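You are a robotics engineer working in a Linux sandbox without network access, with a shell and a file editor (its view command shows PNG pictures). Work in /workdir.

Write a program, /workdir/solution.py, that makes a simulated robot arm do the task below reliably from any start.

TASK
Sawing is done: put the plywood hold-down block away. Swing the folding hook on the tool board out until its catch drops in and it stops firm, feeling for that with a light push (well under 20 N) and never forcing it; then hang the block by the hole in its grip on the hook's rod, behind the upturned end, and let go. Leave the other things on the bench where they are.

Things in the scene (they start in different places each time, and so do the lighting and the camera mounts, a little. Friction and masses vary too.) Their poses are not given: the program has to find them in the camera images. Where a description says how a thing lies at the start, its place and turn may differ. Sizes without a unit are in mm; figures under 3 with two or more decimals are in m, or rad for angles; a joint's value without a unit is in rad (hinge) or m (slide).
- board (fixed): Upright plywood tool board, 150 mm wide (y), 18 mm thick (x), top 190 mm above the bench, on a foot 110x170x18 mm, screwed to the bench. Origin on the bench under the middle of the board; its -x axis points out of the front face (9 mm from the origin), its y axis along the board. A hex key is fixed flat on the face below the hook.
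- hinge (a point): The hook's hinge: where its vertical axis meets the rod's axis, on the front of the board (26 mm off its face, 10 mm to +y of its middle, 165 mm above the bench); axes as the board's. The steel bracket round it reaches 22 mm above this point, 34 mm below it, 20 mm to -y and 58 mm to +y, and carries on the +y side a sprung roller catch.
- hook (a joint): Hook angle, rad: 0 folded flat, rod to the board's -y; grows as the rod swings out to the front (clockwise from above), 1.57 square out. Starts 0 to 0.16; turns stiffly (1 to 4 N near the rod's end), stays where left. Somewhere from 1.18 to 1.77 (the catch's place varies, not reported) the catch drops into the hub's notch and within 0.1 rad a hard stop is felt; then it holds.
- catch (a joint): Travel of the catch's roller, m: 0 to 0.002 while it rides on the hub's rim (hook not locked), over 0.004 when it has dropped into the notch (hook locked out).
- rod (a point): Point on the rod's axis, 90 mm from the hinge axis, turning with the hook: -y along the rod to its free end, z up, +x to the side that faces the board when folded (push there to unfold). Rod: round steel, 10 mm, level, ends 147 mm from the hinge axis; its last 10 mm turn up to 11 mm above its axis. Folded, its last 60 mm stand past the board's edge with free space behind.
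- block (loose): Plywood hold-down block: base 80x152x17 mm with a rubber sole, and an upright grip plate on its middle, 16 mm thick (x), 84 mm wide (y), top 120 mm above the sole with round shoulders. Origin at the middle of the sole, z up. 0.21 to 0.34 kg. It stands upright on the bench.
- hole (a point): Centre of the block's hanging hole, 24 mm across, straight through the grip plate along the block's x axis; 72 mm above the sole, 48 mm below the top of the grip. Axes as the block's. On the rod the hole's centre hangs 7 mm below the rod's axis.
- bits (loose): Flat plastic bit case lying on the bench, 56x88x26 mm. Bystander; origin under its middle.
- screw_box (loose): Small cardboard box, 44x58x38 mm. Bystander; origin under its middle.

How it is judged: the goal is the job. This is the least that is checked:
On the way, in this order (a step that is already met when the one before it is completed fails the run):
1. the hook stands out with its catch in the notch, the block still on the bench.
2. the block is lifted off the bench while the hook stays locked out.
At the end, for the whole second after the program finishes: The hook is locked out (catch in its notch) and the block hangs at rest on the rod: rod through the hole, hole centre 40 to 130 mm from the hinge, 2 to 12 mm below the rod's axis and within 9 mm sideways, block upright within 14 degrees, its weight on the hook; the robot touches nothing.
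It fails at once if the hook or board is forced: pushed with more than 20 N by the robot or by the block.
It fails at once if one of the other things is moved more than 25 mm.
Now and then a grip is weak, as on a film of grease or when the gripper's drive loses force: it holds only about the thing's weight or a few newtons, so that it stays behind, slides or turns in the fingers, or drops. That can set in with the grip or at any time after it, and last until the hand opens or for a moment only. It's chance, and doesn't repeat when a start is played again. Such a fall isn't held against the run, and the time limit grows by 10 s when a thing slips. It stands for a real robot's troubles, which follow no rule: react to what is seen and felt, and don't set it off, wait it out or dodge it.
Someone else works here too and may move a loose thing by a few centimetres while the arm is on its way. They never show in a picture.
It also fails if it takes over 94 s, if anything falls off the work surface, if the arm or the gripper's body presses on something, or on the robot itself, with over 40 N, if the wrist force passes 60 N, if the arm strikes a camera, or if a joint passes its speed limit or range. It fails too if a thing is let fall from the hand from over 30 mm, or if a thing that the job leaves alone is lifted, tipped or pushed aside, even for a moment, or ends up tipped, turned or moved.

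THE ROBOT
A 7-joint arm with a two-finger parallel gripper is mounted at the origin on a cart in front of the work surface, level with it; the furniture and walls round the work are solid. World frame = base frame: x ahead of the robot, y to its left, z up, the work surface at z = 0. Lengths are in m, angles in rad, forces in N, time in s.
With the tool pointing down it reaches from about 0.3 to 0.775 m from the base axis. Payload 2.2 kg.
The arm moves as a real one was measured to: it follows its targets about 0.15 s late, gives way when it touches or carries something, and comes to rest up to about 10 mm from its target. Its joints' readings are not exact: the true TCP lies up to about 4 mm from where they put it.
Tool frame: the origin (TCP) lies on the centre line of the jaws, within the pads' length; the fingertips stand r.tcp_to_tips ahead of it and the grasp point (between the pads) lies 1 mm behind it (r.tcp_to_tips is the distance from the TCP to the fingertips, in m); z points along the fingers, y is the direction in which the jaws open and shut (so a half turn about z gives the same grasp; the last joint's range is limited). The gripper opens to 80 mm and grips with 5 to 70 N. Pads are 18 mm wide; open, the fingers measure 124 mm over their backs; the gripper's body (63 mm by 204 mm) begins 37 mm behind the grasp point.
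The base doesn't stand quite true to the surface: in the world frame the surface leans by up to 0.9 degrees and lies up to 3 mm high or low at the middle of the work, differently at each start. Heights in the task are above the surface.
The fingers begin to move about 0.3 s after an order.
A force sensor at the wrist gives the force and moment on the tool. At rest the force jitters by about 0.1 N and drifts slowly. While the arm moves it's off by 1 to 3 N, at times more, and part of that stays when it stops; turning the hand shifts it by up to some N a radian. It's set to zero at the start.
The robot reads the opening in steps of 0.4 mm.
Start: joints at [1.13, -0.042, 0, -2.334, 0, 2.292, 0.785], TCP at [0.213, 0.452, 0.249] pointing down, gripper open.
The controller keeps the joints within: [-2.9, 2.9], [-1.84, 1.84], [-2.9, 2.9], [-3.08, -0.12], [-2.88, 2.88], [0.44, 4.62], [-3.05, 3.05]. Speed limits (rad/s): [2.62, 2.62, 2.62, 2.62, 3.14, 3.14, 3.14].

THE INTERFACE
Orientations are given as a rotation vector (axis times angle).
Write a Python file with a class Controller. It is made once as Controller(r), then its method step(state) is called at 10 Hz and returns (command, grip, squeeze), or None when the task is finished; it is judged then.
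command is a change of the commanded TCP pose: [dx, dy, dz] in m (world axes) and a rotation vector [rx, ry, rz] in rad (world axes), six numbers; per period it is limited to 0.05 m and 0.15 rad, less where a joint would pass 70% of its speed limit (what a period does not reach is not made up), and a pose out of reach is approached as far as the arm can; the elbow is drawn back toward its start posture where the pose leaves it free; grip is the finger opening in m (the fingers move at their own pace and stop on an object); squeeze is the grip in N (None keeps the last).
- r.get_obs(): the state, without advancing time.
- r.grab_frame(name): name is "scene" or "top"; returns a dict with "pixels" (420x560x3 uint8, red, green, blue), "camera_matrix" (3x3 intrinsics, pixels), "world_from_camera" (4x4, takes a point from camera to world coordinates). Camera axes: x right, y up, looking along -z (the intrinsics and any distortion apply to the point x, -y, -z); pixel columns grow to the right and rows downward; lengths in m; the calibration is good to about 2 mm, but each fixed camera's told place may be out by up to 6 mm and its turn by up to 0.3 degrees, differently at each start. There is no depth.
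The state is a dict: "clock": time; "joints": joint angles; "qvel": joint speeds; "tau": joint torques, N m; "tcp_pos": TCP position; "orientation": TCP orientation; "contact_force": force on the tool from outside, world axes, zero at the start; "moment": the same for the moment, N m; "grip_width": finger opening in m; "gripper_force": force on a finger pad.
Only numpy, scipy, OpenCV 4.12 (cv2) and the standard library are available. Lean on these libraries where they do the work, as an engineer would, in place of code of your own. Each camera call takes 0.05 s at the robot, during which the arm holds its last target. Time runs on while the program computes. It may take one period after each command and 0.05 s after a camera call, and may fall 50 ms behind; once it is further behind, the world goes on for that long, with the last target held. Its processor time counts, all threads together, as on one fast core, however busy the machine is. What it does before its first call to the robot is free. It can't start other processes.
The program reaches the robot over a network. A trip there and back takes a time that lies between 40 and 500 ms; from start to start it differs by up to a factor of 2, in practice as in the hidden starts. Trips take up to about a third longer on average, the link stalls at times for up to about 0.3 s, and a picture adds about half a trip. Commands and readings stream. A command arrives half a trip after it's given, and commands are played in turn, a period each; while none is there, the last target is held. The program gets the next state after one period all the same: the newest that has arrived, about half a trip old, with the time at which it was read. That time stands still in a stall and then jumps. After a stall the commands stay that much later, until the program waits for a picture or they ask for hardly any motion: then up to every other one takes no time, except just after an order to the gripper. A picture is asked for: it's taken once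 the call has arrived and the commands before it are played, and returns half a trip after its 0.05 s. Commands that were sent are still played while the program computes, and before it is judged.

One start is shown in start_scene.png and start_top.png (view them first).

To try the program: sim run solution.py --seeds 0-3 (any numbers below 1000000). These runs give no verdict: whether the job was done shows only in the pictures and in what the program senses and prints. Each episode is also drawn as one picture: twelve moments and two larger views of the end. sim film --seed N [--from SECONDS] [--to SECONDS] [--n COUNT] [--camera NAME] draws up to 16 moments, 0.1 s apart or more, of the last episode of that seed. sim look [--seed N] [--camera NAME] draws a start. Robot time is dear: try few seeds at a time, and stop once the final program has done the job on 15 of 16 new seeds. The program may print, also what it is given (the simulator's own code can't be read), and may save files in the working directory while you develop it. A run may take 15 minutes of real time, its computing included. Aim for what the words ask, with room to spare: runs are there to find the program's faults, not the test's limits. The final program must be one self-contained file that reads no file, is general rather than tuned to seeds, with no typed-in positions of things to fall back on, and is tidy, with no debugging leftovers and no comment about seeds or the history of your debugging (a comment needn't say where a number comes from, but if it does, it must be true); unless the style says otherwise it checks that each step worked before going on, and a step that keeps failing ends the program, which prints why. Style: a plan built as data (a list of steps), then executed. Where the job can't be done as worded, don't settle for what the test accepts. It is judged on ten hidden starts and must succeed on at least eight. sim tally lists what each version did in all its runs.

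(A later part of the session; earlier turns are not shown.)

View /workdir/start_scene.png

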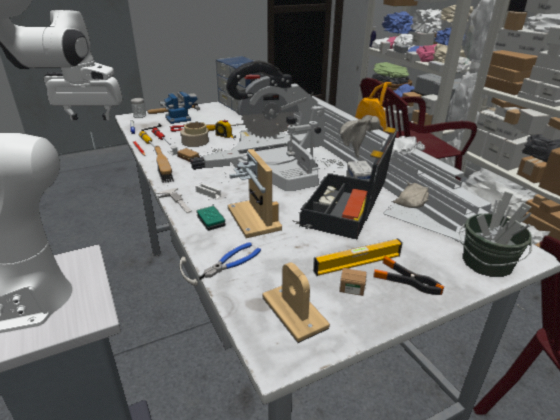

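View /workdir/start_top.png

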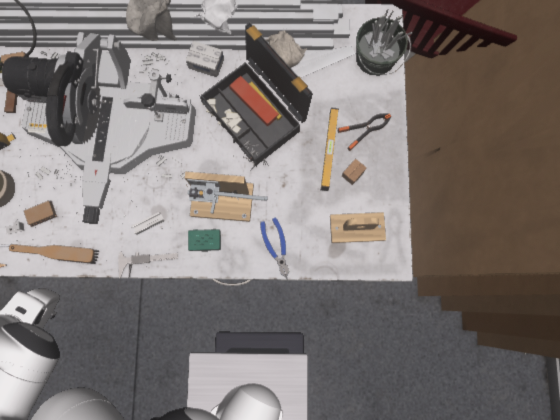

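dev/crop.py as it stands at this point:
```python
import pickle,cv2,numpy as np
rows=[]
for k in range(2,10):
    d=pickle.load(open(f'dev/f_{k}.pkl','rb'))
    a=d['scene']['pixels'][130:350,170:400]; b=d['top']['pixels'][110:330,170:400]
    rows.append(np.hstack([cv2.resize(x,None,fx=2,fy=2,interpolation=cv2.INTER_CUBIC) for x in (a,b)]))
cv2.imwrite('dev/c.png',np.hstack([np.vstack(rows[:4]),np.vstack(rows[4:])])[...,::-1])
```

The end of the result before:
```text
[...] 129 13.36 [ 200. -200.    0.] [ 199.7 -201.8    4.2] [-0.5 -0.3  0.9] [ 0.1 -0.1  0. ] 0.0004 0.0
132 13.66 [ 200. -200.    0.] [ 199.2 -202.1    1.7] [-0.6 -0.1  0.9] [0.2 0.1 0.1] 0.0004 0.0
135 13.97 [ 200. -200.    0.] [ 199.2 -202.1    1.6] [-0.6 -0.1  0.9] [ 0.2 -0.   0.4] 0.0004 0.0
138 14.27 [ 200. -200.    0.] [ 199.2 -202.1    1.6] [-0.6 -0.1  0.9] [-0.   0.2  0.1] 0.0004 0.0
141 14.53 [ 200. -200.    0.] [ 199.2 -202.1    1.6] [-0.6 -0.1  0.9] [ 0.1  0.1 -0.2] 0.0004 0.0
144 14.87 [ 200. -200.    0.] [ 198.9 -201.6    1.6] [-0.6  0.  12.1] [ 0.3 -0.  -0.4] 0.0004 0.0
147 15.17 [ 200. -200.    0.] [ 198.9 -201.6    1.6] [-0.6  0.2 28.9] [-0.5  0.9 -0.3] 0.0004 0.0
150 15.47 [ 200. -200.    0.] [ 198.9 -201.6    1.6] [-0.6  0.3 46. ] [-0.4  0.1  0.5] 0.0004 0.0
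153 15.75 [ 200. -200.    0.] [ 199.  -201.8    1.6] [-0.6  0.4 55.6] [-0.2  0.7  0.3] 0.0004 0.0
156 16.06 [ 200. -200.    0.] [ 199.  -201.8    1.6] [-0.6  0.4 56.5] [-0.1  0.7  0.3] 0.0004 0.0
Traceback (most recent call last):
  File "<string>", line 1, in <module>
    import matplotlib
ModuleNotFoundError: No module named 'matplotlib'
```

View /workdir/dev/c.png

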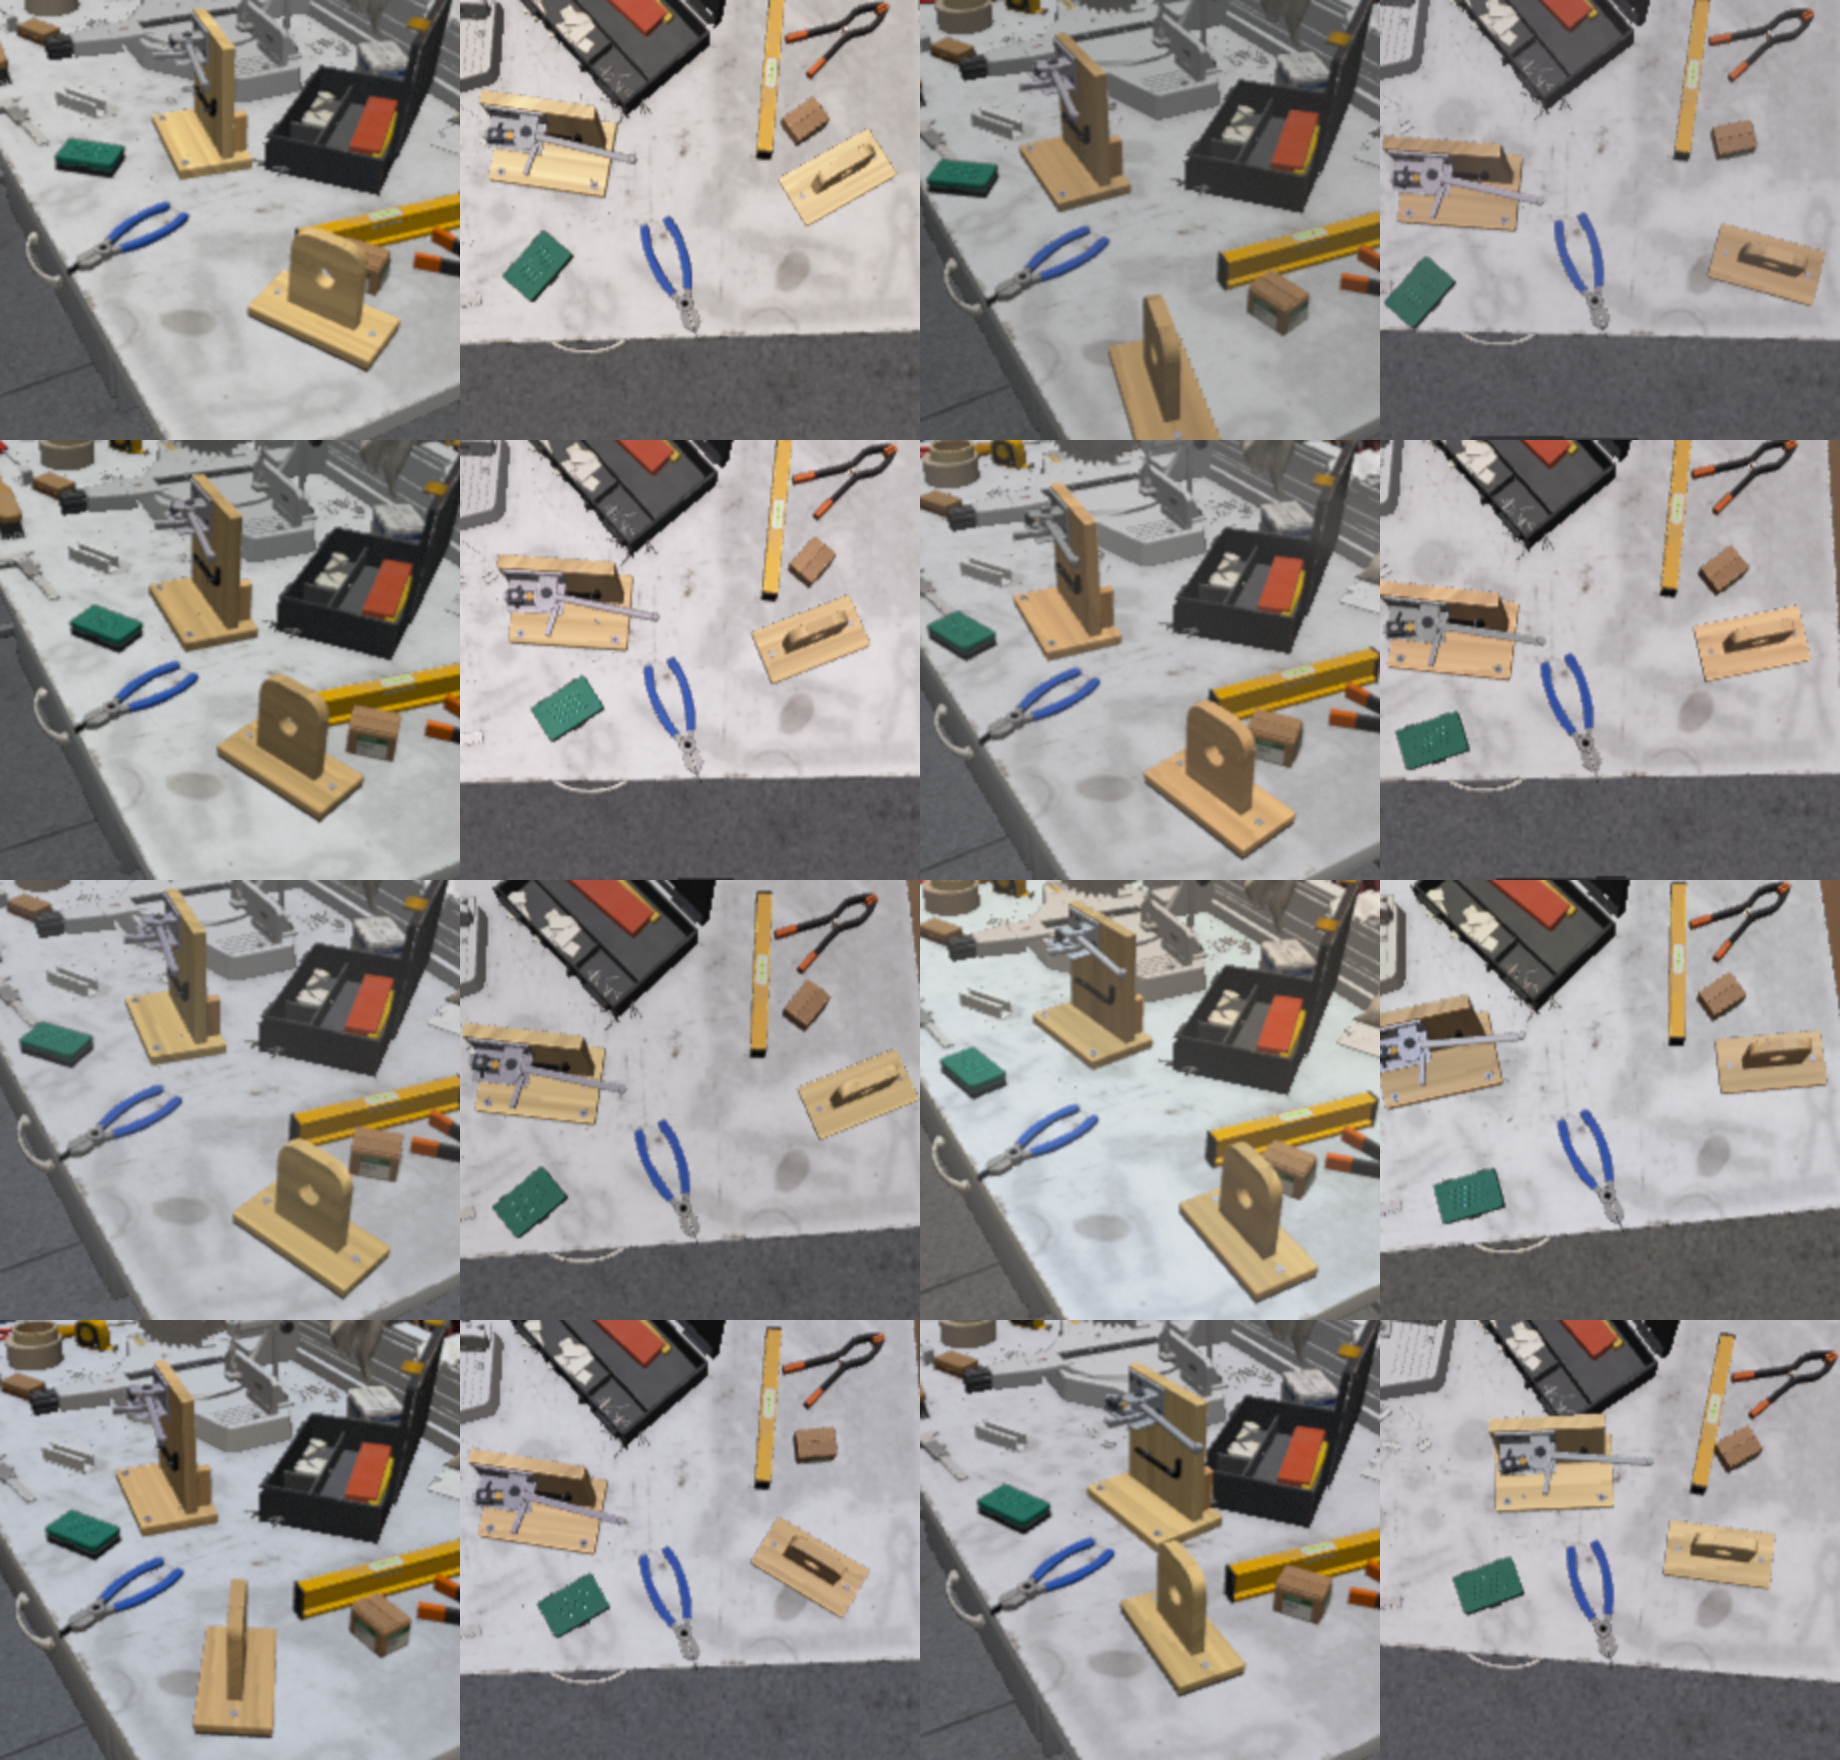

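```bash
cd /workdir; cat > dev/crop.py <<'E'
import pickle,cv2,numpy as np
rows=[]
for k in (0,7,2):
    d=pickle.load(open(f'dev/f_{k}.pkl','rb'))
    a=d['scene']['pixels']; b=d['top']['pixels']
    def w(x):
        x=cv2.GaussianBlur(x,(0,0),0.7).astype(float); return np.dstack([np.clip((x[...,0]-x[...,2])/(x[...,0]+10)*255,0,255)]*3).astype(np.uint8)
    rows.append(np.hstack([cv2.resize(x,None,fx=6,fy=6,interpolation=cv2.INTER_NEAREST) for x in (a[135:235,215:315],b[140:240,165:275],w(a)[135:235,215:315])]))
cv2.imwrite('dev/c.png',np.vstack(rows)[...,::-1])
for k in range(10):
    d=pickle.load(open(f'dev/f_{k}.pkl','rb'))
    h=cv2.cvtColor(d['top']['pixels'],cv2.COLOR_RGB2HSV)[170:230,180:250].reshape(-1,3)
    m=h[:,1]>50
    print(np.percentile(h[m],[10,50,90],axis=0).T.tolist(), np.median(h[~m],axis=0))
E
python3 dev/crop.py
```

View /workdir/dev/c.png

```text
[[18.0, 22.0, 23.0], [82.0, 90.0, 108.0], [88.0, 220.0, 230.0]] [ 20.  14. 212.]
[[16.0, 17.0, 18.0], [79.0, 93.0, 101.0], [100.0, 213.0, 224.0]] [  9.   7. 207.]
[[16.0, 18.0, 21.0], [72.0, 83.0, 106.0], [81.0, 228.0, 240.0]] [  8.   8. 210.]
[[15.0, 17.0, 17.0], [81.0, 94.0, 103.0], [81.0, 215.0, 229.0]] [168.   7. 211.]
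[[17.0, 19.0, 19.0], [81.0, 94.0, 107.0], [73.0, 192.0, 205.0]] [140.   5. 182.]
[[15.0, 16.0, 17.0], [77.60000000000002, 90.0, 110.0], [68.0, 203.0, 211.0]] [124.   9. 190.]
[[14.0, 15.0, 15.0], [66.0, 86.0, 88.0], [86.0, 179.0, 189.0]] [144.   6. 177.]
[[14.0, 15.0, 15.0], [81.0, 97.0, 108.0], [74.0, 206.0, 220.0]] [165.   6. 187.]
[[15.0, 17.0, 17.0], [80.0, 83.0, 111.0], [69.0, 179.0, 194.0]] [120.   5. 197.]
[[17.0, 19.0, 19.0], [68.2, 86.0, 89.0], [148.4, 205.0, 221.0]] [138.   6. 197.]
```

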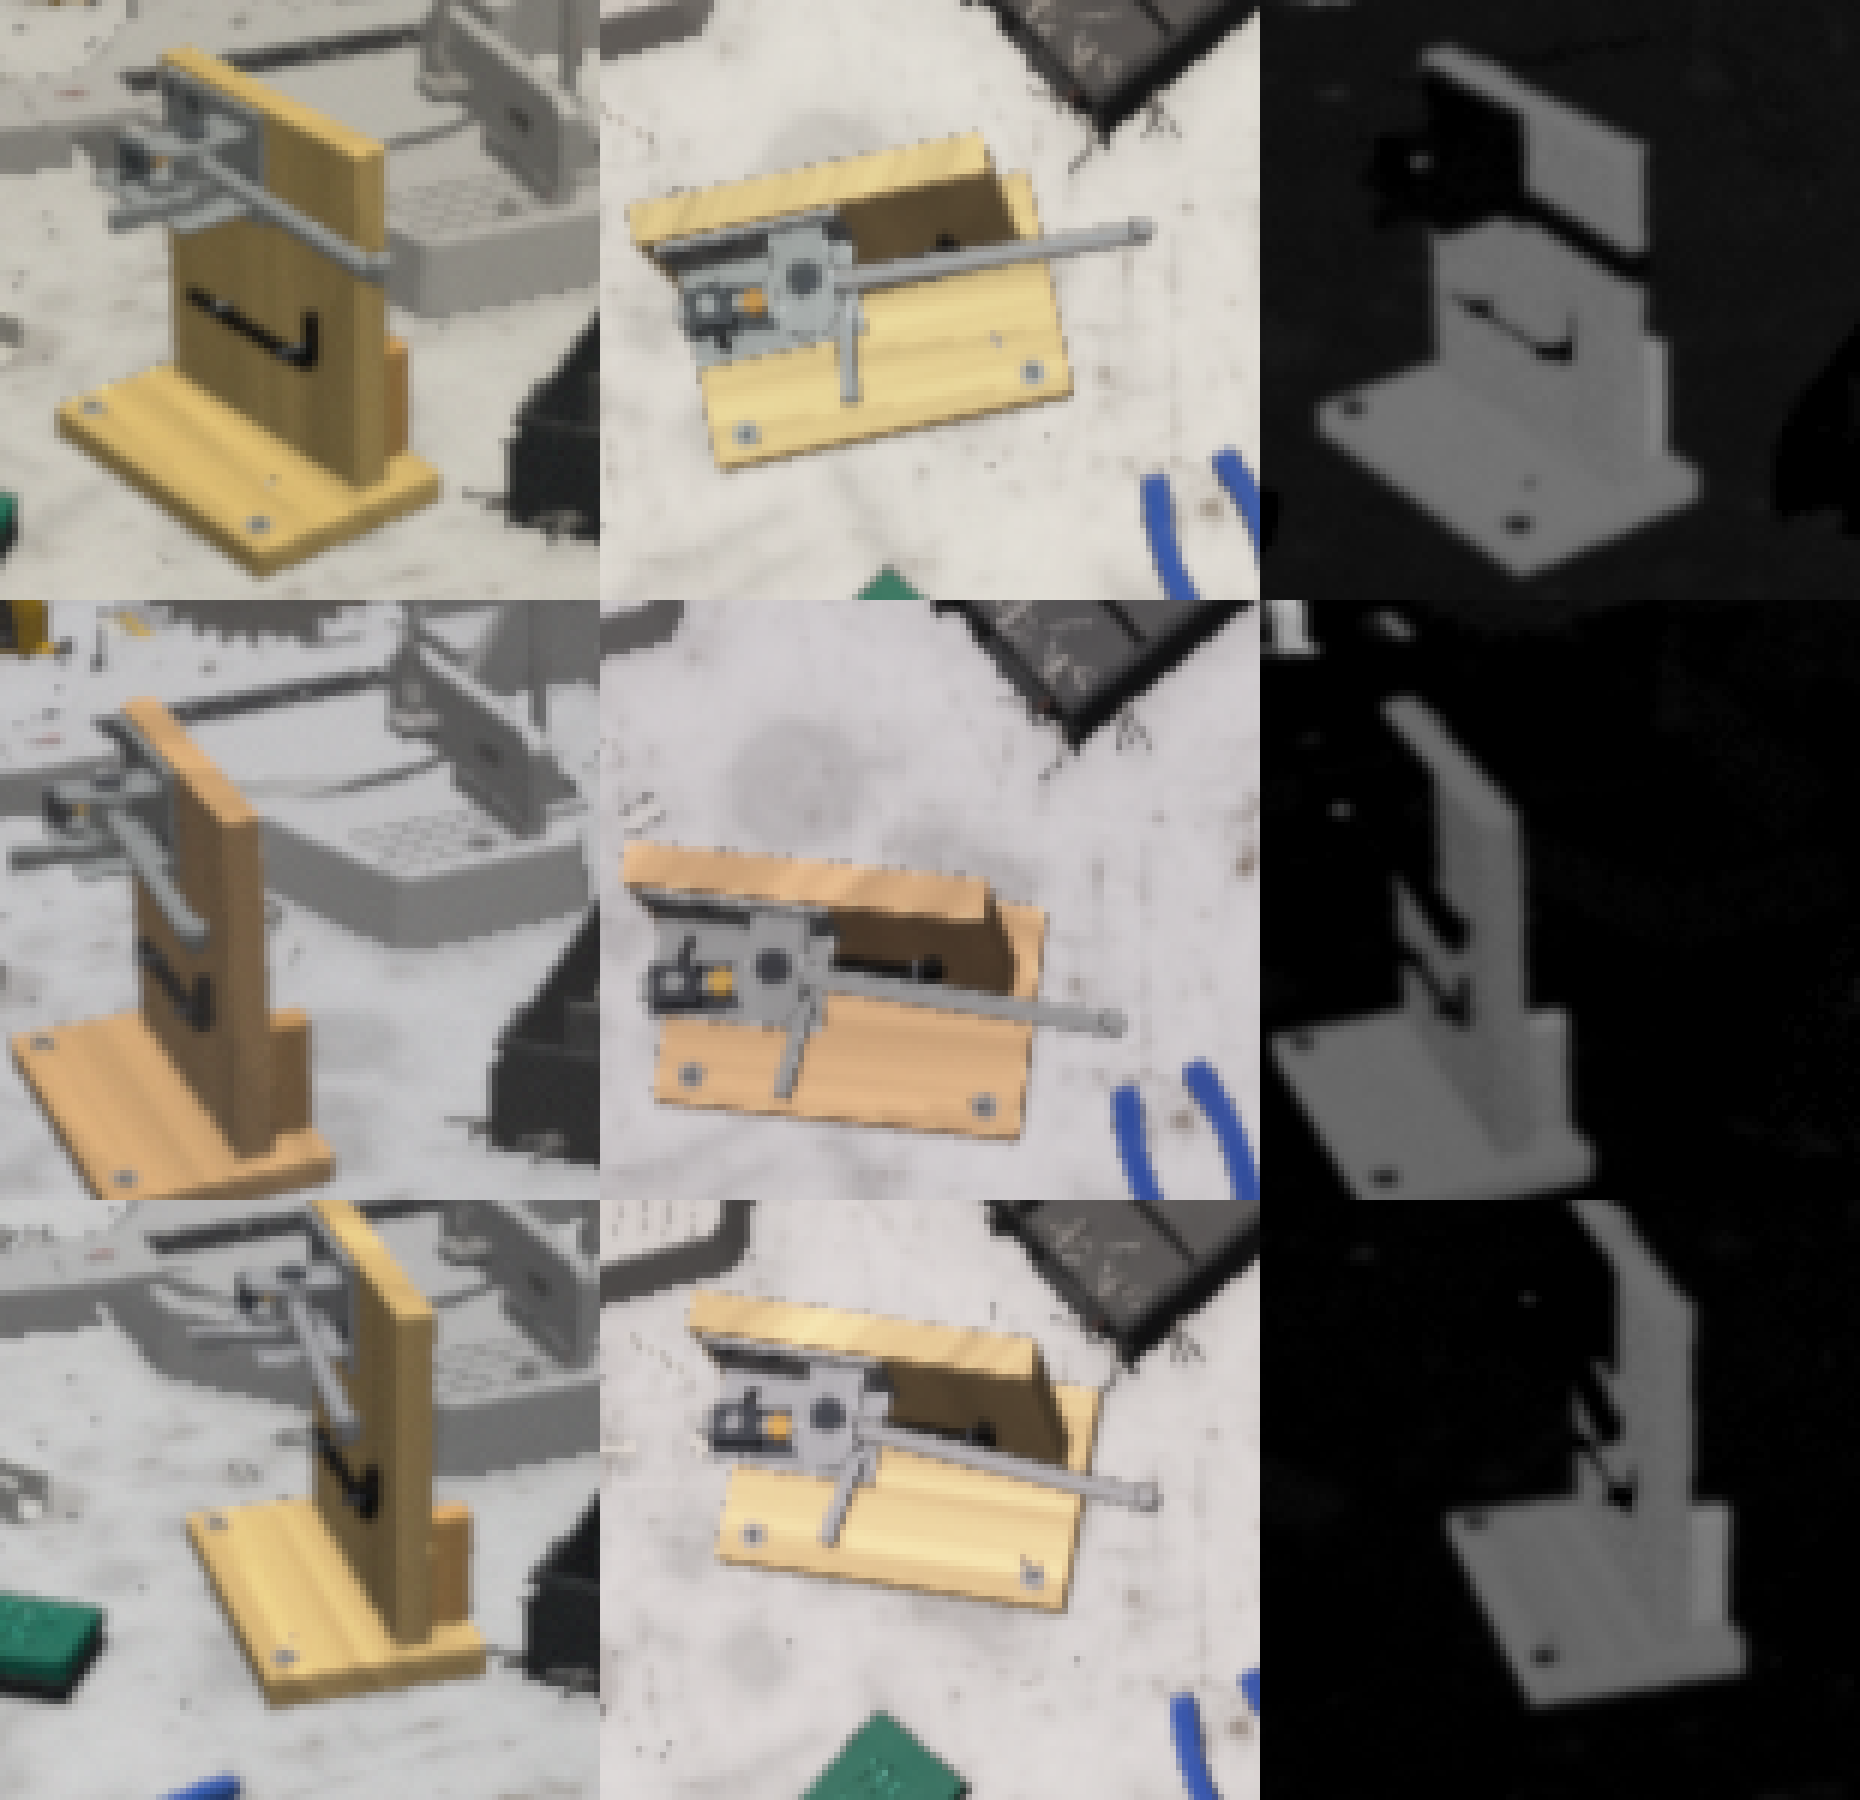

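```bash
cd /workdir; cat > dev/vis.py <<'E'
import cv2
import numpy as np
from scipy.ndimage import map_coordinates
from scipy.optimize import least_squares
from scipy.spatial import ConvexHull
from scipy.spatial.transform import Rotation

cv2.setNumThreads(1)

UP = np.array([0.0, 0.0, 1.0])

# Geometry, in m, in each thing's own frame.
HINGE = np.array([-0.035, 0.010, 0.165])
ROD_RADIUS = 0.005
ROD_LENGTH = 0.147
HOLE = np.array([0.0, 0.0, 0.072])
BLOCK_TOP = 0.120
PLATE_THICKNESS = 0.016
SHOULDER_RADIUS = 0.028  # measured in the pictures
FOOT_OFFSET = -0.020     # measured in the pictures


class Pose:
    """A rigid transform."""

    def __init__(self, pos, rot):
        self.pos, self.rot = np.array(pos, float), rot

    def __call__(self, points):
        return points @ self.rot.as_matrix().T + self.pos

    def __mul__(self, other):
        return Pose(self(other.pos), self.rot * other.rot)

    def inv(self):
        return Pose(-self.rot.inv().apply(self.pos), self.rot.inv())

    def shifted(self, offset):
        """Moved by a world-axes offset."""
        return Pose(self.pos + offset, self.rot)

    def nudged(self, step):
        """Moved by step[:3] and turned about its own origin by step[3:], world axes."""
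        return Pose(self.pos + step[:3], Rotation.from_rotvec(step[3:]) * self.rot)

    def axis(self, i):
        return self.rot.as_matrix()[:, i]

    @property
    def yaw(self):
        return np.arctan2(-self.axis(1)[0], self.axis(1)[1])

    @property
    def tilt(self):
        return np.arccos(np.clip(self.axis(2)[2], -1, 1))


def turn(yaw):
    return Rotation.from_rotvec(yaw * UP)


class Prism:
    """A convex (y, z) profile extruded along x, with sample points on its edges."""

    def __init__(self, x0, x1, profile, spacing=0.005):
        n = len(profile)
        self.corners = np.array([(x, y, z) for x in (x0, x1) for y, z in profile])
        self.planes = np.unique(ConvexHull(self.corners).equations.round(7), axis=0)
        edges = [(k + i, k + (i + 1) % n) for k in (0, n) for i in range(n)]
        edges += [(i, i + n) for i in range(n)]
        points, tangents = [], []
        for a, b in self.corners[np.array(edges)]:
            length = np.linalg.norm(b - a)
            count = max(1, int(length / spacing))
            points += [a + (b - a) * (i + 0.5) / count for i in range(count)]
            tangents += [(b - a) / length] * count
        self.points, self.tangents = np.array(points), np.array(tangents)

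    def hit_by(self, eye, rays):
        """Which of the lines eye + t * ray pass through the prism."""
        slope = rays @ self.planes[:, :3].T + 1e-12
        t = -(self.planes[:, :3] @ eye + self.planes[:, 3]) / slope
        return np.where(slope < 0, t, -np.inf).max(1) < np.where(slope > 0, t, np.inf).min(1)


def box(x0, x1, y0, y1, z0, z1):
    return Prism(x0, x1, [(y0, z0), (y1, z0), (y1, z1), (y0, z1)])


def grip_plate():
    r = SHOULDER_RADIUS
    arc = [(0.042 - r + r * np.cos(a), BLOCK_TOP - r + r * np.sin(a))
           for a in np.linspace(0, np.pi / 2, 6)]
    profile = [(0.042, 0.017)] + arc + [(-y, z) for y, z in arc[::-1]] + [(-0.042, 0.017)]
    return Prism(-PLATE_THICKNESS / 2, PLATE_THICKNESS / 2, profile)


class Model:
    """The wooden parts of a thing, and other parts that may hide their outline."""

    def __init__(self, wood, hiding=()):
        self.wood, self.hiding = wood, hiding
        self.points = np.vstack([p.points for p in wood])
        self.tangents = np.vstack([p.tangents for p in wood])

    def outline(self, pose, view):
        """Points on the silhouette (model frame) and their outward normals in the image."""
        pixels = view.project(pose(self.points))
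        along = view.project(pose(self.points + 0.001 * self.tangents)) - pixels
        normals = along[:, ::-1] * [1, -1] / np.linalg.norm(along, axis=1, keepdims=True)
        to_model = pose.inv()

        def covered(parts, at):
            eye, rays = to_model(view.eye), to_model.rot.apply(view.rays(at))
            return np.any([p.hit_by(eye, rays) for p in parts], axis=0)

        near = [covered(self.wood, pixels + s * 0.1 * normals) for s in (1, -1)]
        far = [covered(self.wood, pixels + s * 2.0 * normals) for s in (1, -1)]
        keep = (near[0] != near[1]) & (far[0] == near[0]) & (far[1] == near[1])
        if self.hiding:
            keep &= ~covered(self.hiding, pixels)
        normals[near[0]] *= -1
        return self.points[keep], normals[keep]


def make_models():
  return (Model([box(-0.009, 0.009, -0.075, 0.075, 0.018, 0.190),
               box(FOOT_OFFSET - 0.055, FOOT_OFFSET + 0.055, -0.085, 0.085, 0.0, 0.018)],
              hiding=[box(-0.058, -0.0095, -0.014, 0.072, 0.128, 0.187),
                      box(0.010, 0.040, -0.070, 0.070, 0.019, 0.095)]),
   Model([box(-0.040, 0.040, -0.076, 0.076, 0.002, 0.017), grip_plate()]))
BOARD,BLOCK=make_models()


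class View:
    """One picture with its camera."""

    def __init__(self, frame, correction=np.zeros(6)):
        self.matrix = np.array(frame["camera_matrix"])
        told = np.array(frame["world_from_camera"])
        self.told = Pose(told[:3, 3], Rotation.from_matrix(told[:3, :3] * [1, -1, -1]))
        self.correct(correction)
        self.rgb = frame["pixels"].astype(np.float32)
        red, green, blue = cv2.split(cv2.GaussianBlur(self.rgb, (0, 0), 0.6))
        # Plywood is the only moderately saturated yellow-brown; shading does not change this.
        warmth = (red - blue) / (red + 10)
        hue = (green - blue) / np.maximum(red - blue, 1)
        self.wood = np.clip(np.minimum(warmth, 2 * (0.80 - warmth)), 0, 0.5)
        self.wood *= (warmth < 0.2) | ((hue > 0.25) & (hue < 1.0))
        self.mask = (self.wood > 0.24) & (red > 40)

    def correct(self, correction):
        camera = self.told.nudged(correction)
        self.eye, self.axes = camera.pos, camera.rot.as_matrix()

    def project(self, points):
        p = (points - self.eye) @ self.axes @ self.matrix.T
        return p[..., :2] / p[..., 2:]

    def rays(self, pixels):
        return np.c_[pixels, np.ones(len(pixels))] @ np.linalg.inv(self.matrix).T @ self.axes.T

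    def at_height(self, pixels, z):
        rays = self.rays(pixels)
        return self.eye + rays * (z - self.eye[2]) / rays[:, 2:]


def sample(image, pixels):
    return map_coordinates(image, [pixels[..., 1], pixels[..., 0]], order=1, mode="nearest")


def match_outline(model, pose, view, reach):
    """Looks across the outline for the step from wood to background.

    Returns model points, image normals, the matched pixels, and the number of points tried."""
    points, normals = model.outline(pose, view)
    pixels = view.project(pose(points))
    offsets = np.arange(-reach - 1, reach + 1.01, 0.25)
    profile = sample(view.wood, pixels[:, None] + offsets[:, None] * normals[:, None])
    drop, offsets = profile[:, :-8] - profile[:, 8:], offsets[4:-4]
    best = (drop * np.exp(-0.3 * (offsets / reach) ** 2)).argmax(1)
    peak = drop[np.arange(len(best)), best]
    weight = np.maximum(drop - 0.7 * peak[:, None], 1e-9) * (abs(offsets - offsets[best, None]) < 1.3)
    shift = (weight @ offsets) / weight.sum(1)
    ok = (peak > 0.15) & (best > 0) & (best < len(offsets) - 1)
    return points[ok], normals[ok], (pixels + shift[:, None] * normals)[ok], len(points)


def fit(layout, sigmas, views, reaches=(6, 3, 2)):
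    """Fits parameters (zero-mean priors of the given sigmas) to the outlines in the views.

    layout(x) applies the parameters and returns a list of (model, pose). Returns x and, per
    thing and view, the share of its outline that lies on an edge in the picture."""
    sigmas = np.array(sigmas)
    x = np.zeros(len(sigmas))
    for reach in reaches:
        matches = [(i, view, match_outline(model, pose, view, reach))
                   for i, (model, pose) in enumerate(layout(x * sigmas)) for view in views]

        def misses(u):
            poses = [pose for _, pose in layout(u * sigmas)]
            return [np.sum((view.project(poses[i](points)) - pixels) * normals, axis=1)
                    for i, view, (points, normals, pixels, _) in matches]

        def residuals(u):
            miss = np.concatenate(misses(u))
            return np.r_[miss / (1 + (3 * miss / reach) ** 2) ** 0.25, u]

        x = least_squares(residuals, x, method="lm", max_nfev=4 * (len(x) + 1), ftol=1e-3).x
    shares = [np.sum(abs(miss) < 0.8) / max(m[2][3], 1) for miss, m in zip(misses(x), matches)]
    fit.dbg=(matches,misses(x))
    return x * sigmas, np.reshape(shares, (-1, len(views)))


def agreement(model, pose, views):
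    """How well a silhouette overlaps the wood around it: mean intersection over union."""
    total = 0.0
    for view in views:
        hulls = [cv2.convexHull(view.project(pose(p.corners)).round().astype(np.int32))
                 for p in model.wood]
        corners = np.vstack(hulls)[:, 0]
        x0, y0 = np.maximum(corners.min(0) - 5, 0)
        x1, y1 = np.maximum(corners.max(0) + 6, 0)
        seen = view.mask[y0:y1, x0:x1]
        if seen.size:
            drawn = np.zeros(seen.shape, np.uint8)
            for hull in hulls:
                cv2.fillConvexPoly(drawn, hull - np.int32([x0, y0]), 1)
            total += np.sum(drawn & seen) / max(np.sum(drawn | seen), 1)
    return total / len(views)


def climb(model, pose, views, steps):
    """Coarse pattern search for the best silhouette overlap. Returns (overlap, pose)."""
    best = agreement(model, pose, views)
    for scale in (1.0, 0.4):
        for _ in range(8):
            start = best
            for step in np.vstack([steps, -steps]) * scale:
                trial = pose.nudged(step)
                score = agreement(model, trial, views)
                if score > best:
                    best, pose = score, trial
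            if best == start:
                break
    return best, pose


PLANAR_STEPS = np.diag([0.010, 0.010, 0, 0, 0, 0.15])[[0, 1, 5]]


def search_bench(model, top, views, yaws):
    """Tries an upright thing at each patch of wood within the arm's reach."""
    blobs = cv2.morphologyEx(top.mask.astype(np.uint8), cv2.MORPH_CLOSE, np.ones((5, 5)))
    _, _, stats, centres = cv2.connectedComponentsWithStats(blobs)
    spots = top.at_height(centres[1:][stats[1:, cv2.CC_STAT_AREA] > 400], 0.04) * [1, 1, 0]
    trials = [Pose(spot, turn(yaw)) for spot in spots if 0.25 < np.linalg.norm(spot) < 0.85
              for yaw in yaws]
    trials.sort(key=lambda pose: -agreement(model, pose, views))
    found = [climb(model, pose, views, PLANAR_STEPS) for pose in trials[:4]]
    return max(found, key=lambda f: f[0], default=(0.0, None))


CAMERA_SIGMAS = [0.003] * 3 + [0.0025] * 3

def survey(views):
    top = views[1]
    s1, board = search_bench(BOARD, top, views, np.arange(-0.9, 1, 0.3))
    s2, block = search_bench(BLOCK, top, views, np.arange(-1.5, 1.6, 0.3))
    middle = (board.pos + block.pos) / 2

    def layout(x):
        for view, correction in zip(views, (x[:6], x[6:12])):
            view.correct(correction)
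        bench = Pose(middle + x[12] * UP, Rotation.from_rotvec([x[13], x[14], 0]))
        return [(model, bench * Pose(pose.pos - middle + [*u[:2], 0], turn(pose.yaw + u[2])))
                for model, pose, u in ((BOARD, board, x[15:18]), (BLOCK, block, x[18:21]))]

    x, shares = fit(layout, CAMERA_SIGMAS * 2 + [0.002, 0.007, 0.007] + [0.03, 0.03, 0.3] * 2, views)
    return x, shares, layout(x), (s1, s2)
E
cat > dev/t1.py <<'E'
import sys,pickle,time; sys.path.insert(0,'dev')
import vis; from vis import *
np.set_printoptions(precision=2,suppress=True,linewidth=170)
def overlay(view,things,c,h=55,S=5):
    x0,y0=(view.project(c)-h).astype(int); x0=max(x0,0);y0=max(y0,0)
    im=cv2.resize(view.rgb[y0:y0+2*h,x0:x0+2*h].astype(np.uint8),None,fx=S,fy=S,interpolation=cv2.INTER_CUBIC)
    for m,p in things:
        for q in view.project(p(m.outline(p,view)[0])):
            cv2.circle(im,tuple(((q-[x0,y0]+.5)*S).astype(int).tolist()),1,(255,0,0),-1)
    return im
if __name__=='__main__':
  rows=[]
  for k in range(10):
    d=pickle.load(open(f'dev/f_{k}.pkl','rb'))
    t=time.process_time()
    views=[View(d[n]) for n in ('scene','top')]
    x,sh,th,s=survey(views)
    print(k,round(time.process_time()-t,2),np.array(s),sh.ravel(),np.array([np.median(abs(m)) for m in fit.dbg[1]]),np.array([np.median(m) for m in fit.dbg[1]]),'\n   ',x[:15]*1e3,th[0][1].pos,th[1][1].pos)
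    if k in(0,2,8): rows.append(np.hstack([overlay(v,th,p(UP*z),55,4) for (m,p),z in zip(th,(.08,.05)) for v in views]))
  cv2.imwrite('dev/c.png',np.vstack(rows)[...,::-1])
  ds=[pickle.load(open(f'dev/f_{k}.pkl','rb')) for k in range(6)]
  for name,vals in (('FOOT_OFFSET',(-.016,-.018,-.020,-.022,-.025)),('SHOULDER_RADIUS',(.022,.026,.03,.034))):
    old=getattr(vis,name)
    for v in vals:
        setattr(vis,name,v); vis.BOARD,vis.BLOCK=make_models(); o=[]
        for d in ds:
            survey([View(d[n]) for n in ('scene','top')]); o.append([np.mean(np.minimum(abs(m),1)) for m in fit.dbg[1]])
        print(name,v,np.mean(o,0)*100)
    setattr(vis,name,old)
E
OMP_NUM_THREADS=1 python3 dev/t1.py
```

View /workdir/dev/c.png

```text
0 0.08 [0.69 0.85] [0.92 0.94 0.78 0.97] [0.27 0.13 0.24 0.13] [0.26 0.04 0.16 0.11] 
    [-2.51 -1.11  3.14  0.61  0.17  1.05  2.47  0.95  4.42  0.89 -3.    0.18 -3.36  5.37  0.76] [ 0.61  0.11 -0.  ] [ 0.45 -0.25 -0.  ]
1 0.08 [0.68 0.83] [0.89 0.98 0.81 1.  ] [0.23 0.11 0.17 0.11] [0.18 0.05 0.09 0.1 ] 
    [ 0.34 -2.37 -0.66 -2.28  0.28 -0.49 -0.38  2.29  4.74  1.71 -0.43  0.02 -1.82  9.89 -2.87] [0.63 0.07 0.  ] [ 0.53 -0.33 -0.  ]
2 0.08 [0.69 0.79] [0.95 0.98 0.77 1.  ] [0.31 0.12 0.28 0.1 ] [0.27 0.05 0.18 0.01] 
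    [ 1.59 -3.12  2.51 -1.08 -0.26 -1.04 -1.69  2.95  3.82  2.6   0.64 -0.18 -2.81 10.95 -8.8 ] [ 0.65  0.1  -0.  ] [ 0.58 -0.3  -0.01]
3 0.07 [0.68 0.83] [0.92 0.98 0.77 0.99] [0.46 0.22 0.39 0.13] [0.46 0.12 0.28 0.13] 
    [ -0.6   -4.96   5.4    0.96   0.99  -0.48   0.23   4.76   5.48   4.25  -1.15   0.27  -4.84   1.5  -20.42] [ 0.62  0.08 -0.  ] [ 0.55 -0.26 -0.01]
4 0.08 [0.68 0.82] [0.9  0.98 0.78 0.99] [0.27 0.11 0.2  0.12] [0.21 0.09 0.16 0.12] 
    [-1.26 -2.36  1.02  0.84  0.36 -2.91  1.21  2.27  6.22  0.75 -2.59  3.31 -3.22 -0.88  1.57] [ 0.61  0.11 -0.  ] [ 0.54 -0.34 -0.  ]
5 0.08 [0.71 0.88] [0.87 0.94 0.87 0.97] [0.37 0.14 0.12 0.24] [0.34 0.13 0.08 0.24] 
    [-0.3  -2.35  2.36  0.3   0.27 -3.01  0.18  2.16  6.69  1.31 -1.46  2.92 -4.02  7.08 -6.18] [ 0.61  0.11 -0.  ] [ 0.49 -0.27 -0.01]
6 0.09 [0.6  0.82] [0.93 0.96 0.92 1.  ] [0.35 0.13 0.41 0.23] [0.32 0.06 0.28 0.23] 
    [-1.13 -4.86  0.91 -2.38  0.44  0.09  1.12  4.69  5.5   4.48 -1.91  0.03 -2.85  6.07 -1.6 ] [ 0.58  0.12 -0.  ] [ 0.46 -0.32 -0.  ]
7 0.08 [0.67 0.85] [0.96 0.98 0.71 1.  ] [0.36 0.18 0.32 0.2 ] [0.34 0.06 0.02 0.2 ] 
    [ -0.16  -2.92   1.48  -1.48   0.57   2.55   0.05   2.78   5.71   2.44  -0.64  -2.81  -3.2    9.13 -11.01] [ 0.57  0.1  -0.  ] [ 0.53 -0.32 -0.01]
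8 0.08 [0.64 0.78] [0.88 0.94 0.57 1.  ] [0.37 0.13 0.36 0.22] [0.36 0.04 0.32 0.2 ] 
    [-2.33 -3.86  4.42  1.04  1.04 -0.01  2.11  3.68  5.11  3.11 -3.5   0.84 -4.24 -0.38 -8.92] [ 0.64  0.15 -0.  ] [ 0.57 -0.34 -0.  ]
9 0.09 [0.51 0.83] [0.18 0.11 0.83 0.99] [0.63 0.78 0.27 0.25] [0.14 0.   0.24 0.25] 
    [ 0.75 -3.37  3.34  0.5  -1.63 -0.85 -0.78  3.29  1.58  3.39  0.32  0.12 -2.19 -6.93  4.71] [ 0.53 -0.22 -0.  ] [ 0.52 -0.23 -0.  ]
FOOT_OFFSET -0.016 [36.5  22.19 38.53 19.63]
FOOT_OFFSET -0.018 [34.39 19.57 37.3  18.9 ]
FOOT_OFFSET -0.02 [35.   18.29 36.53 18.43]
FOOT_OFFSET -0.022 [39.76 19.16 37.14 18.32]
FOOT_OFFSET -0.025 [52.23 22.58 37.53 19.01]
SHOULDER_RADIUS 0.022 [35.26 18.03 34.31 17.93]
SHOULDER_RADIUS 0.026 [35.07 18.21 35.26 18.32]
SHOULDER_RADIUS 0.03 [34.96 18.34 37.85 18.54]
SHOULDER_RADIUS 0.034 [35.42 18.63 39.4  18.69]
```

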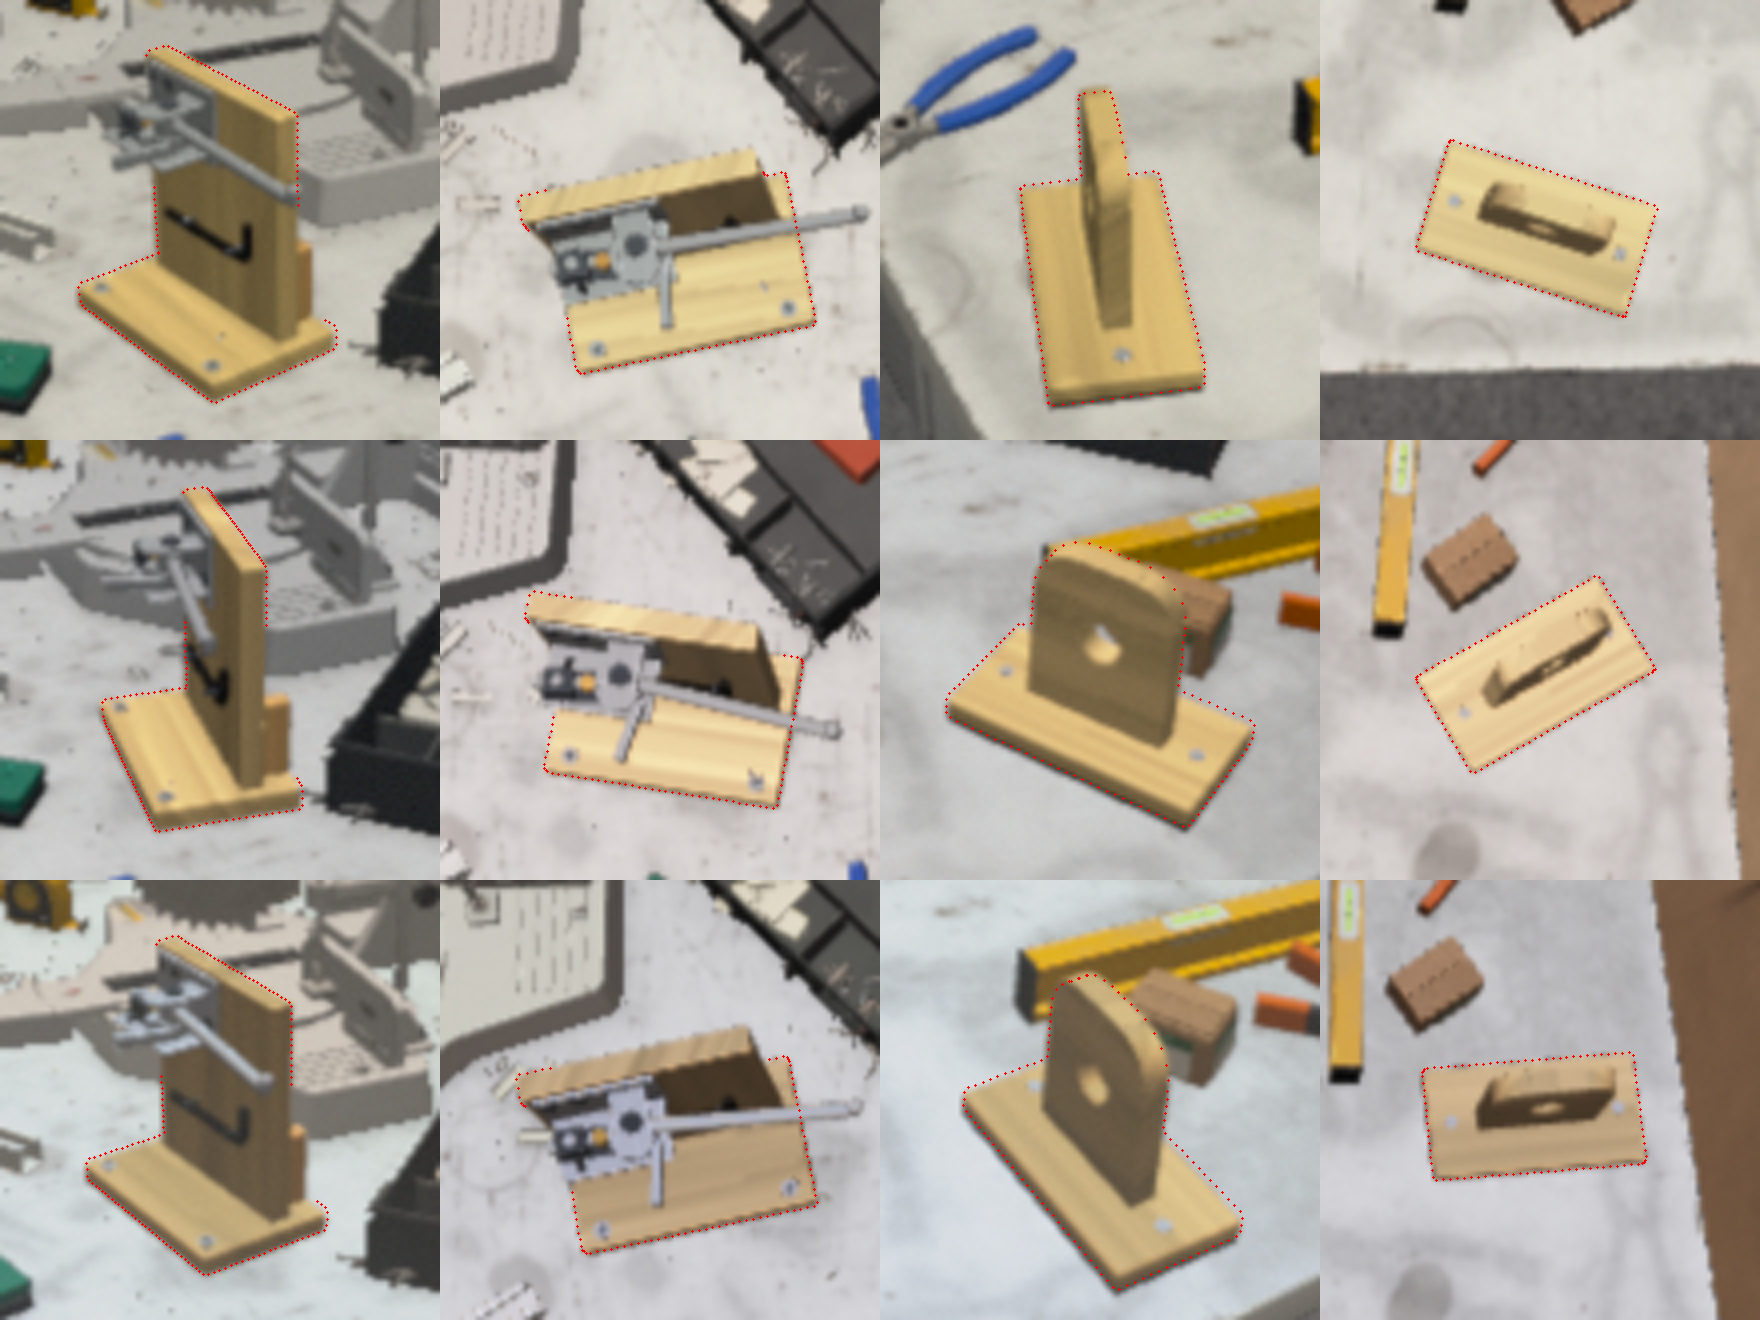

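```bash
cd /workdir; python3 - <<'E'
s=open('dev/vis.py').read()
s=s.replace("SHOULDER_RADIUS = 0.028","SOLE=0.003\nLIN=0\nSHOULDER_RADIUS = 0.024").replace("0.076, 0.002, 0.017","0.076, SOLE, 0.017")
s=s.replace("""    sigmas = np.array(sigmas)
""","""    sigmas = np.r_[sigmas, [0.3] * len(views)]  # each view's edges may lie a little inside
""")
s=s.replace("""return [np.sum((view.project(poses[i](points)) - pixels) * normals, axis=1)
""","""inset = dict(zip(views, (u * sigmas)[-len(views):]))
            return [np.sum((view.project(poses[i](points)) - pixels) * normals, axis=1) - inset[view]
""")
s=s.replace("""    weight = np.maximum(drop - 0.7""","""    if LIN:
        profile = sample(view.chroma, pixels[:, None] + np.arange(-reach - 1, reach + 1.01, 0.25)[:, None] * normals[:, None])
        d2=(profile[:, :-8] - profile[:, 8:])* (abs(offsets - offsets[best, None]) < 1.3)
        w=np.maximum(d2-0.7*d2.max(1,keepdims=True),1e-9)* (abs(offsets - offsets[best, None]) < 1.3)
        ok = (peak > 0.15) & (best > 0) & (best < len(offsets) - 1)
        return points[ok], normals[ok], (pixels + ((w @ offsets) / w.sum(1))[:, None] * normals)[ok], len(points)
    weight = np.maximum(drop - 0.7""")
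s=s.replace("        self.mask =","        self.chroma=self.wood*(red+10)\n        self.mask =")
s=s.replace("""    s1, board = search_bench(BOARD, top, views, np.arange(-0.9, 1, 0.3))
    s2, block = search_bench(BLOCK, top, views, np.arange(-1.5, 1.6, 0.3))
""","""    s2, block = search_bench(BLOCK, top, views, np.arange(-1.5, 1.6, 0.3))
    s1, board = search_bench(BOARD, top, views, np.arange(-0.9, 1, 0.3), block)
""").replace("views, yaws):","views, yaws, avoid=None):").replace("< 0.85\n","< 0.85 and (avoid is None or np.linalg.norm(spot-avoid.pos)>.1)\n")
open('dev/vis.py','w').write(s)
E
cat > dev/t2.py <<'E'
import sys,pickle,time; sys.path.insert(0,'dev')
import vis; from vis import *
np.set_printoptions(precision=1,suppress=True,linewidth=170)
ds=[pickle.load(open(f'dev/f_{k}.pkl','rb')) for k in range(10)]
for name,vals in (('LIN',(0,1)),('SOLE',(.001,.002,.003,.004,.005)),('FOOT_OFFSET',(-.018,-.019,-.020,-.021)),('SHOULDER_RADIUS',(.018,.021,.024,.027,.03))):
    old=getattr(vis,name)
    for v in vals:
        setattr(vis,name,v); vis.BOARD,vis.BLOCK=make_models(); o=[];X=[]
        for d in ds:
            x=survey([View(d[n]) for n in ('scene','top')])[0]; X.append(np.r_[x[:15]*1e3,x[-2:]*10]);o.append([np.mean(np.minimum(abs(m),1)) for m in fit.dbg[1]])
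        print(name,v,np.mean(o,0)*100,np.mean(X,0))
        if name=='LIN': print(np.std(X,0))
    setattr(vis,name,old)
E
OMP_NUM_THREADS=1 python3 dev/t2.py
```

```text
LIN 0 [17.6 13.1 21.8 10.9] [ 0.4 -0.2 -1.  -1.1  0.  -0.4 -0.4  0.2  1.9  0.2  0.1  0.2 -0.4  4.   0.6  6.   2.3]
[1.3 1.  1.3 1.2 0.5 1.7 1.3 1.  0.7 1.1 1.3 1.7 0.5 4.7 6.1 1.  0.6]
LIN 1 [20.8 13.5 27.6 10.9] [ 0.1 -0.8 -0.1 -0.9 -0.  -0.5 -0.1  0.7  1.4  0.7 -0.2  0.4 -0.6  4.1 -0.2  6.2  3.4]
[1.3 1.1 1.2 1.2 0.6 1.6 1.3 1.1 0.8 1.2 1.3 1.7 0.5 4.6 6.3 1.  0.4]
SOLE 0.001 [15.6 12.5 24.5 11.8] [ 0.  -0.7 -0.5 -1.  -0.2 -0.6 -0.   0.7  1.4  0.6 -0.2  0.5 -0.4  3.6  2.   6.3  2.7]
SOLE 0.002 [16.4 12.7 22.7 11.6] [ 0.2 -0.5 -0.7 -1.  -0.1 -0.5 -0.2  0.4  1.6  0.4 -0.1  0.3 -0.4  3.9  1.4  6.2  2.5]
SOLE 0.003 [17.6 13.1 21.8 10.9] [ 0.4 -0.2 -1.  -1.1  0.  -0.4 -0.4  0.2  1.9  0.2  0.1  0.2 -0.4  4.   0.6  6.   2.3]
SOLE 0.004 [19.3 13.5 22.5 10.9] [ 0.6 -0.  -1.2 -1.2  0.1 -0.3 -0.6  0.   2.1  0.   0.2  0.  -0.4  4.3 -0.3  5.7  2.1]
SOLE 0.005 [21.4 14.1 24.8 11. ] [ 0.7  0.2 -1.4 -1.3  0.2 -0.3 -0.7 -0.2  2.3 -0.1  0.2 -0.1 -0.4  4.5 -1.2  5.4  2. ]
FOOT_OFFSET -0.018 [19.6 14.6 20.8 10.8] [ 0.6 -0.1 -1.2 -1.2 -0.3 -0.  -0.6  0.1  1.5  0.  -0.1 -0.3 -0.1  4.4  6.5  5.6  2.2]
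FOOT_OFFSET -0.019 [17.6 13.4 21.  10.7] [ 0.5 -0.2 -1.1 -1.2 -0.2 -0.2 -0.5  0.2  1.7  0.1 -0.  -0.1 -0.3  4.2  3.5  5.8  2.3]
FOOT_OFFSET -0.02 [17.6 13.1 21.8 10.9] [ 0.4 -0.2 -1.  -1.1  0.  -0.4 -0.4  0.2  1.9  0.2  0.1  0.2 -0.4  4.   0.6  6.   2.3]
FOOT_OFFSET -0.021 [19.4 13.3 23.2 11.1] [ 0.3 -0.3 -0.8 -1.1  0.2 -0.6 -0.3  0.3  2.   0.3  0.1  0.4 -0.5  3.9 -2.3  6.1  2.4]
SHOULDER_RADIUS 0.018 [17.2 13.1 21.7 10.8] [ 0.3 -0.3 -0.6 -1.2 -0.1 -0.5 -0.2  0.3  1.8  0.4 -0.   0.3 -0.5  5.2  0.5  6.   2.3]
SHOULDER_RADIUS 0.021 [17.3 13.1 20.9 10.8] [ 0.3 -0.3 -0.8 -1.2 -0.  -0.5 -0.3  0.3  1.8  0.3  0.   0.2 -0.5  4.6  0.6  6.   2.3]
SHOULDER_RADIUS 0.024 [17.6 13.1 21.8 10.9] [ 0.4 -0.2 -1.  -1.1  0.  -0.4 -0.4  0.2  1.9  0.2  0.1  0.2 -0.4  4.   0.6  6.   2.3]
SHOULDER_RADIUS 0.027 [17.8 13.1 23.1 10.9] [ 0.4 -0.2 -1.1 -1.1  0.  -0.4 -0.4  0.2  1.9  0.2  0.1  0.1 -0.4  3.8  0.5  5.9  2.3]
SHOULDER_RADIUS 0.03 [17.7 13.1 23.6 10.9] [ 0.4 -0.2 -1.1 -1.1  0.1 -0.4 -0.4  0.2  1.9  0.2  0.1  0.1 -0.3  3.8  0.3  5.9  2.3]
```

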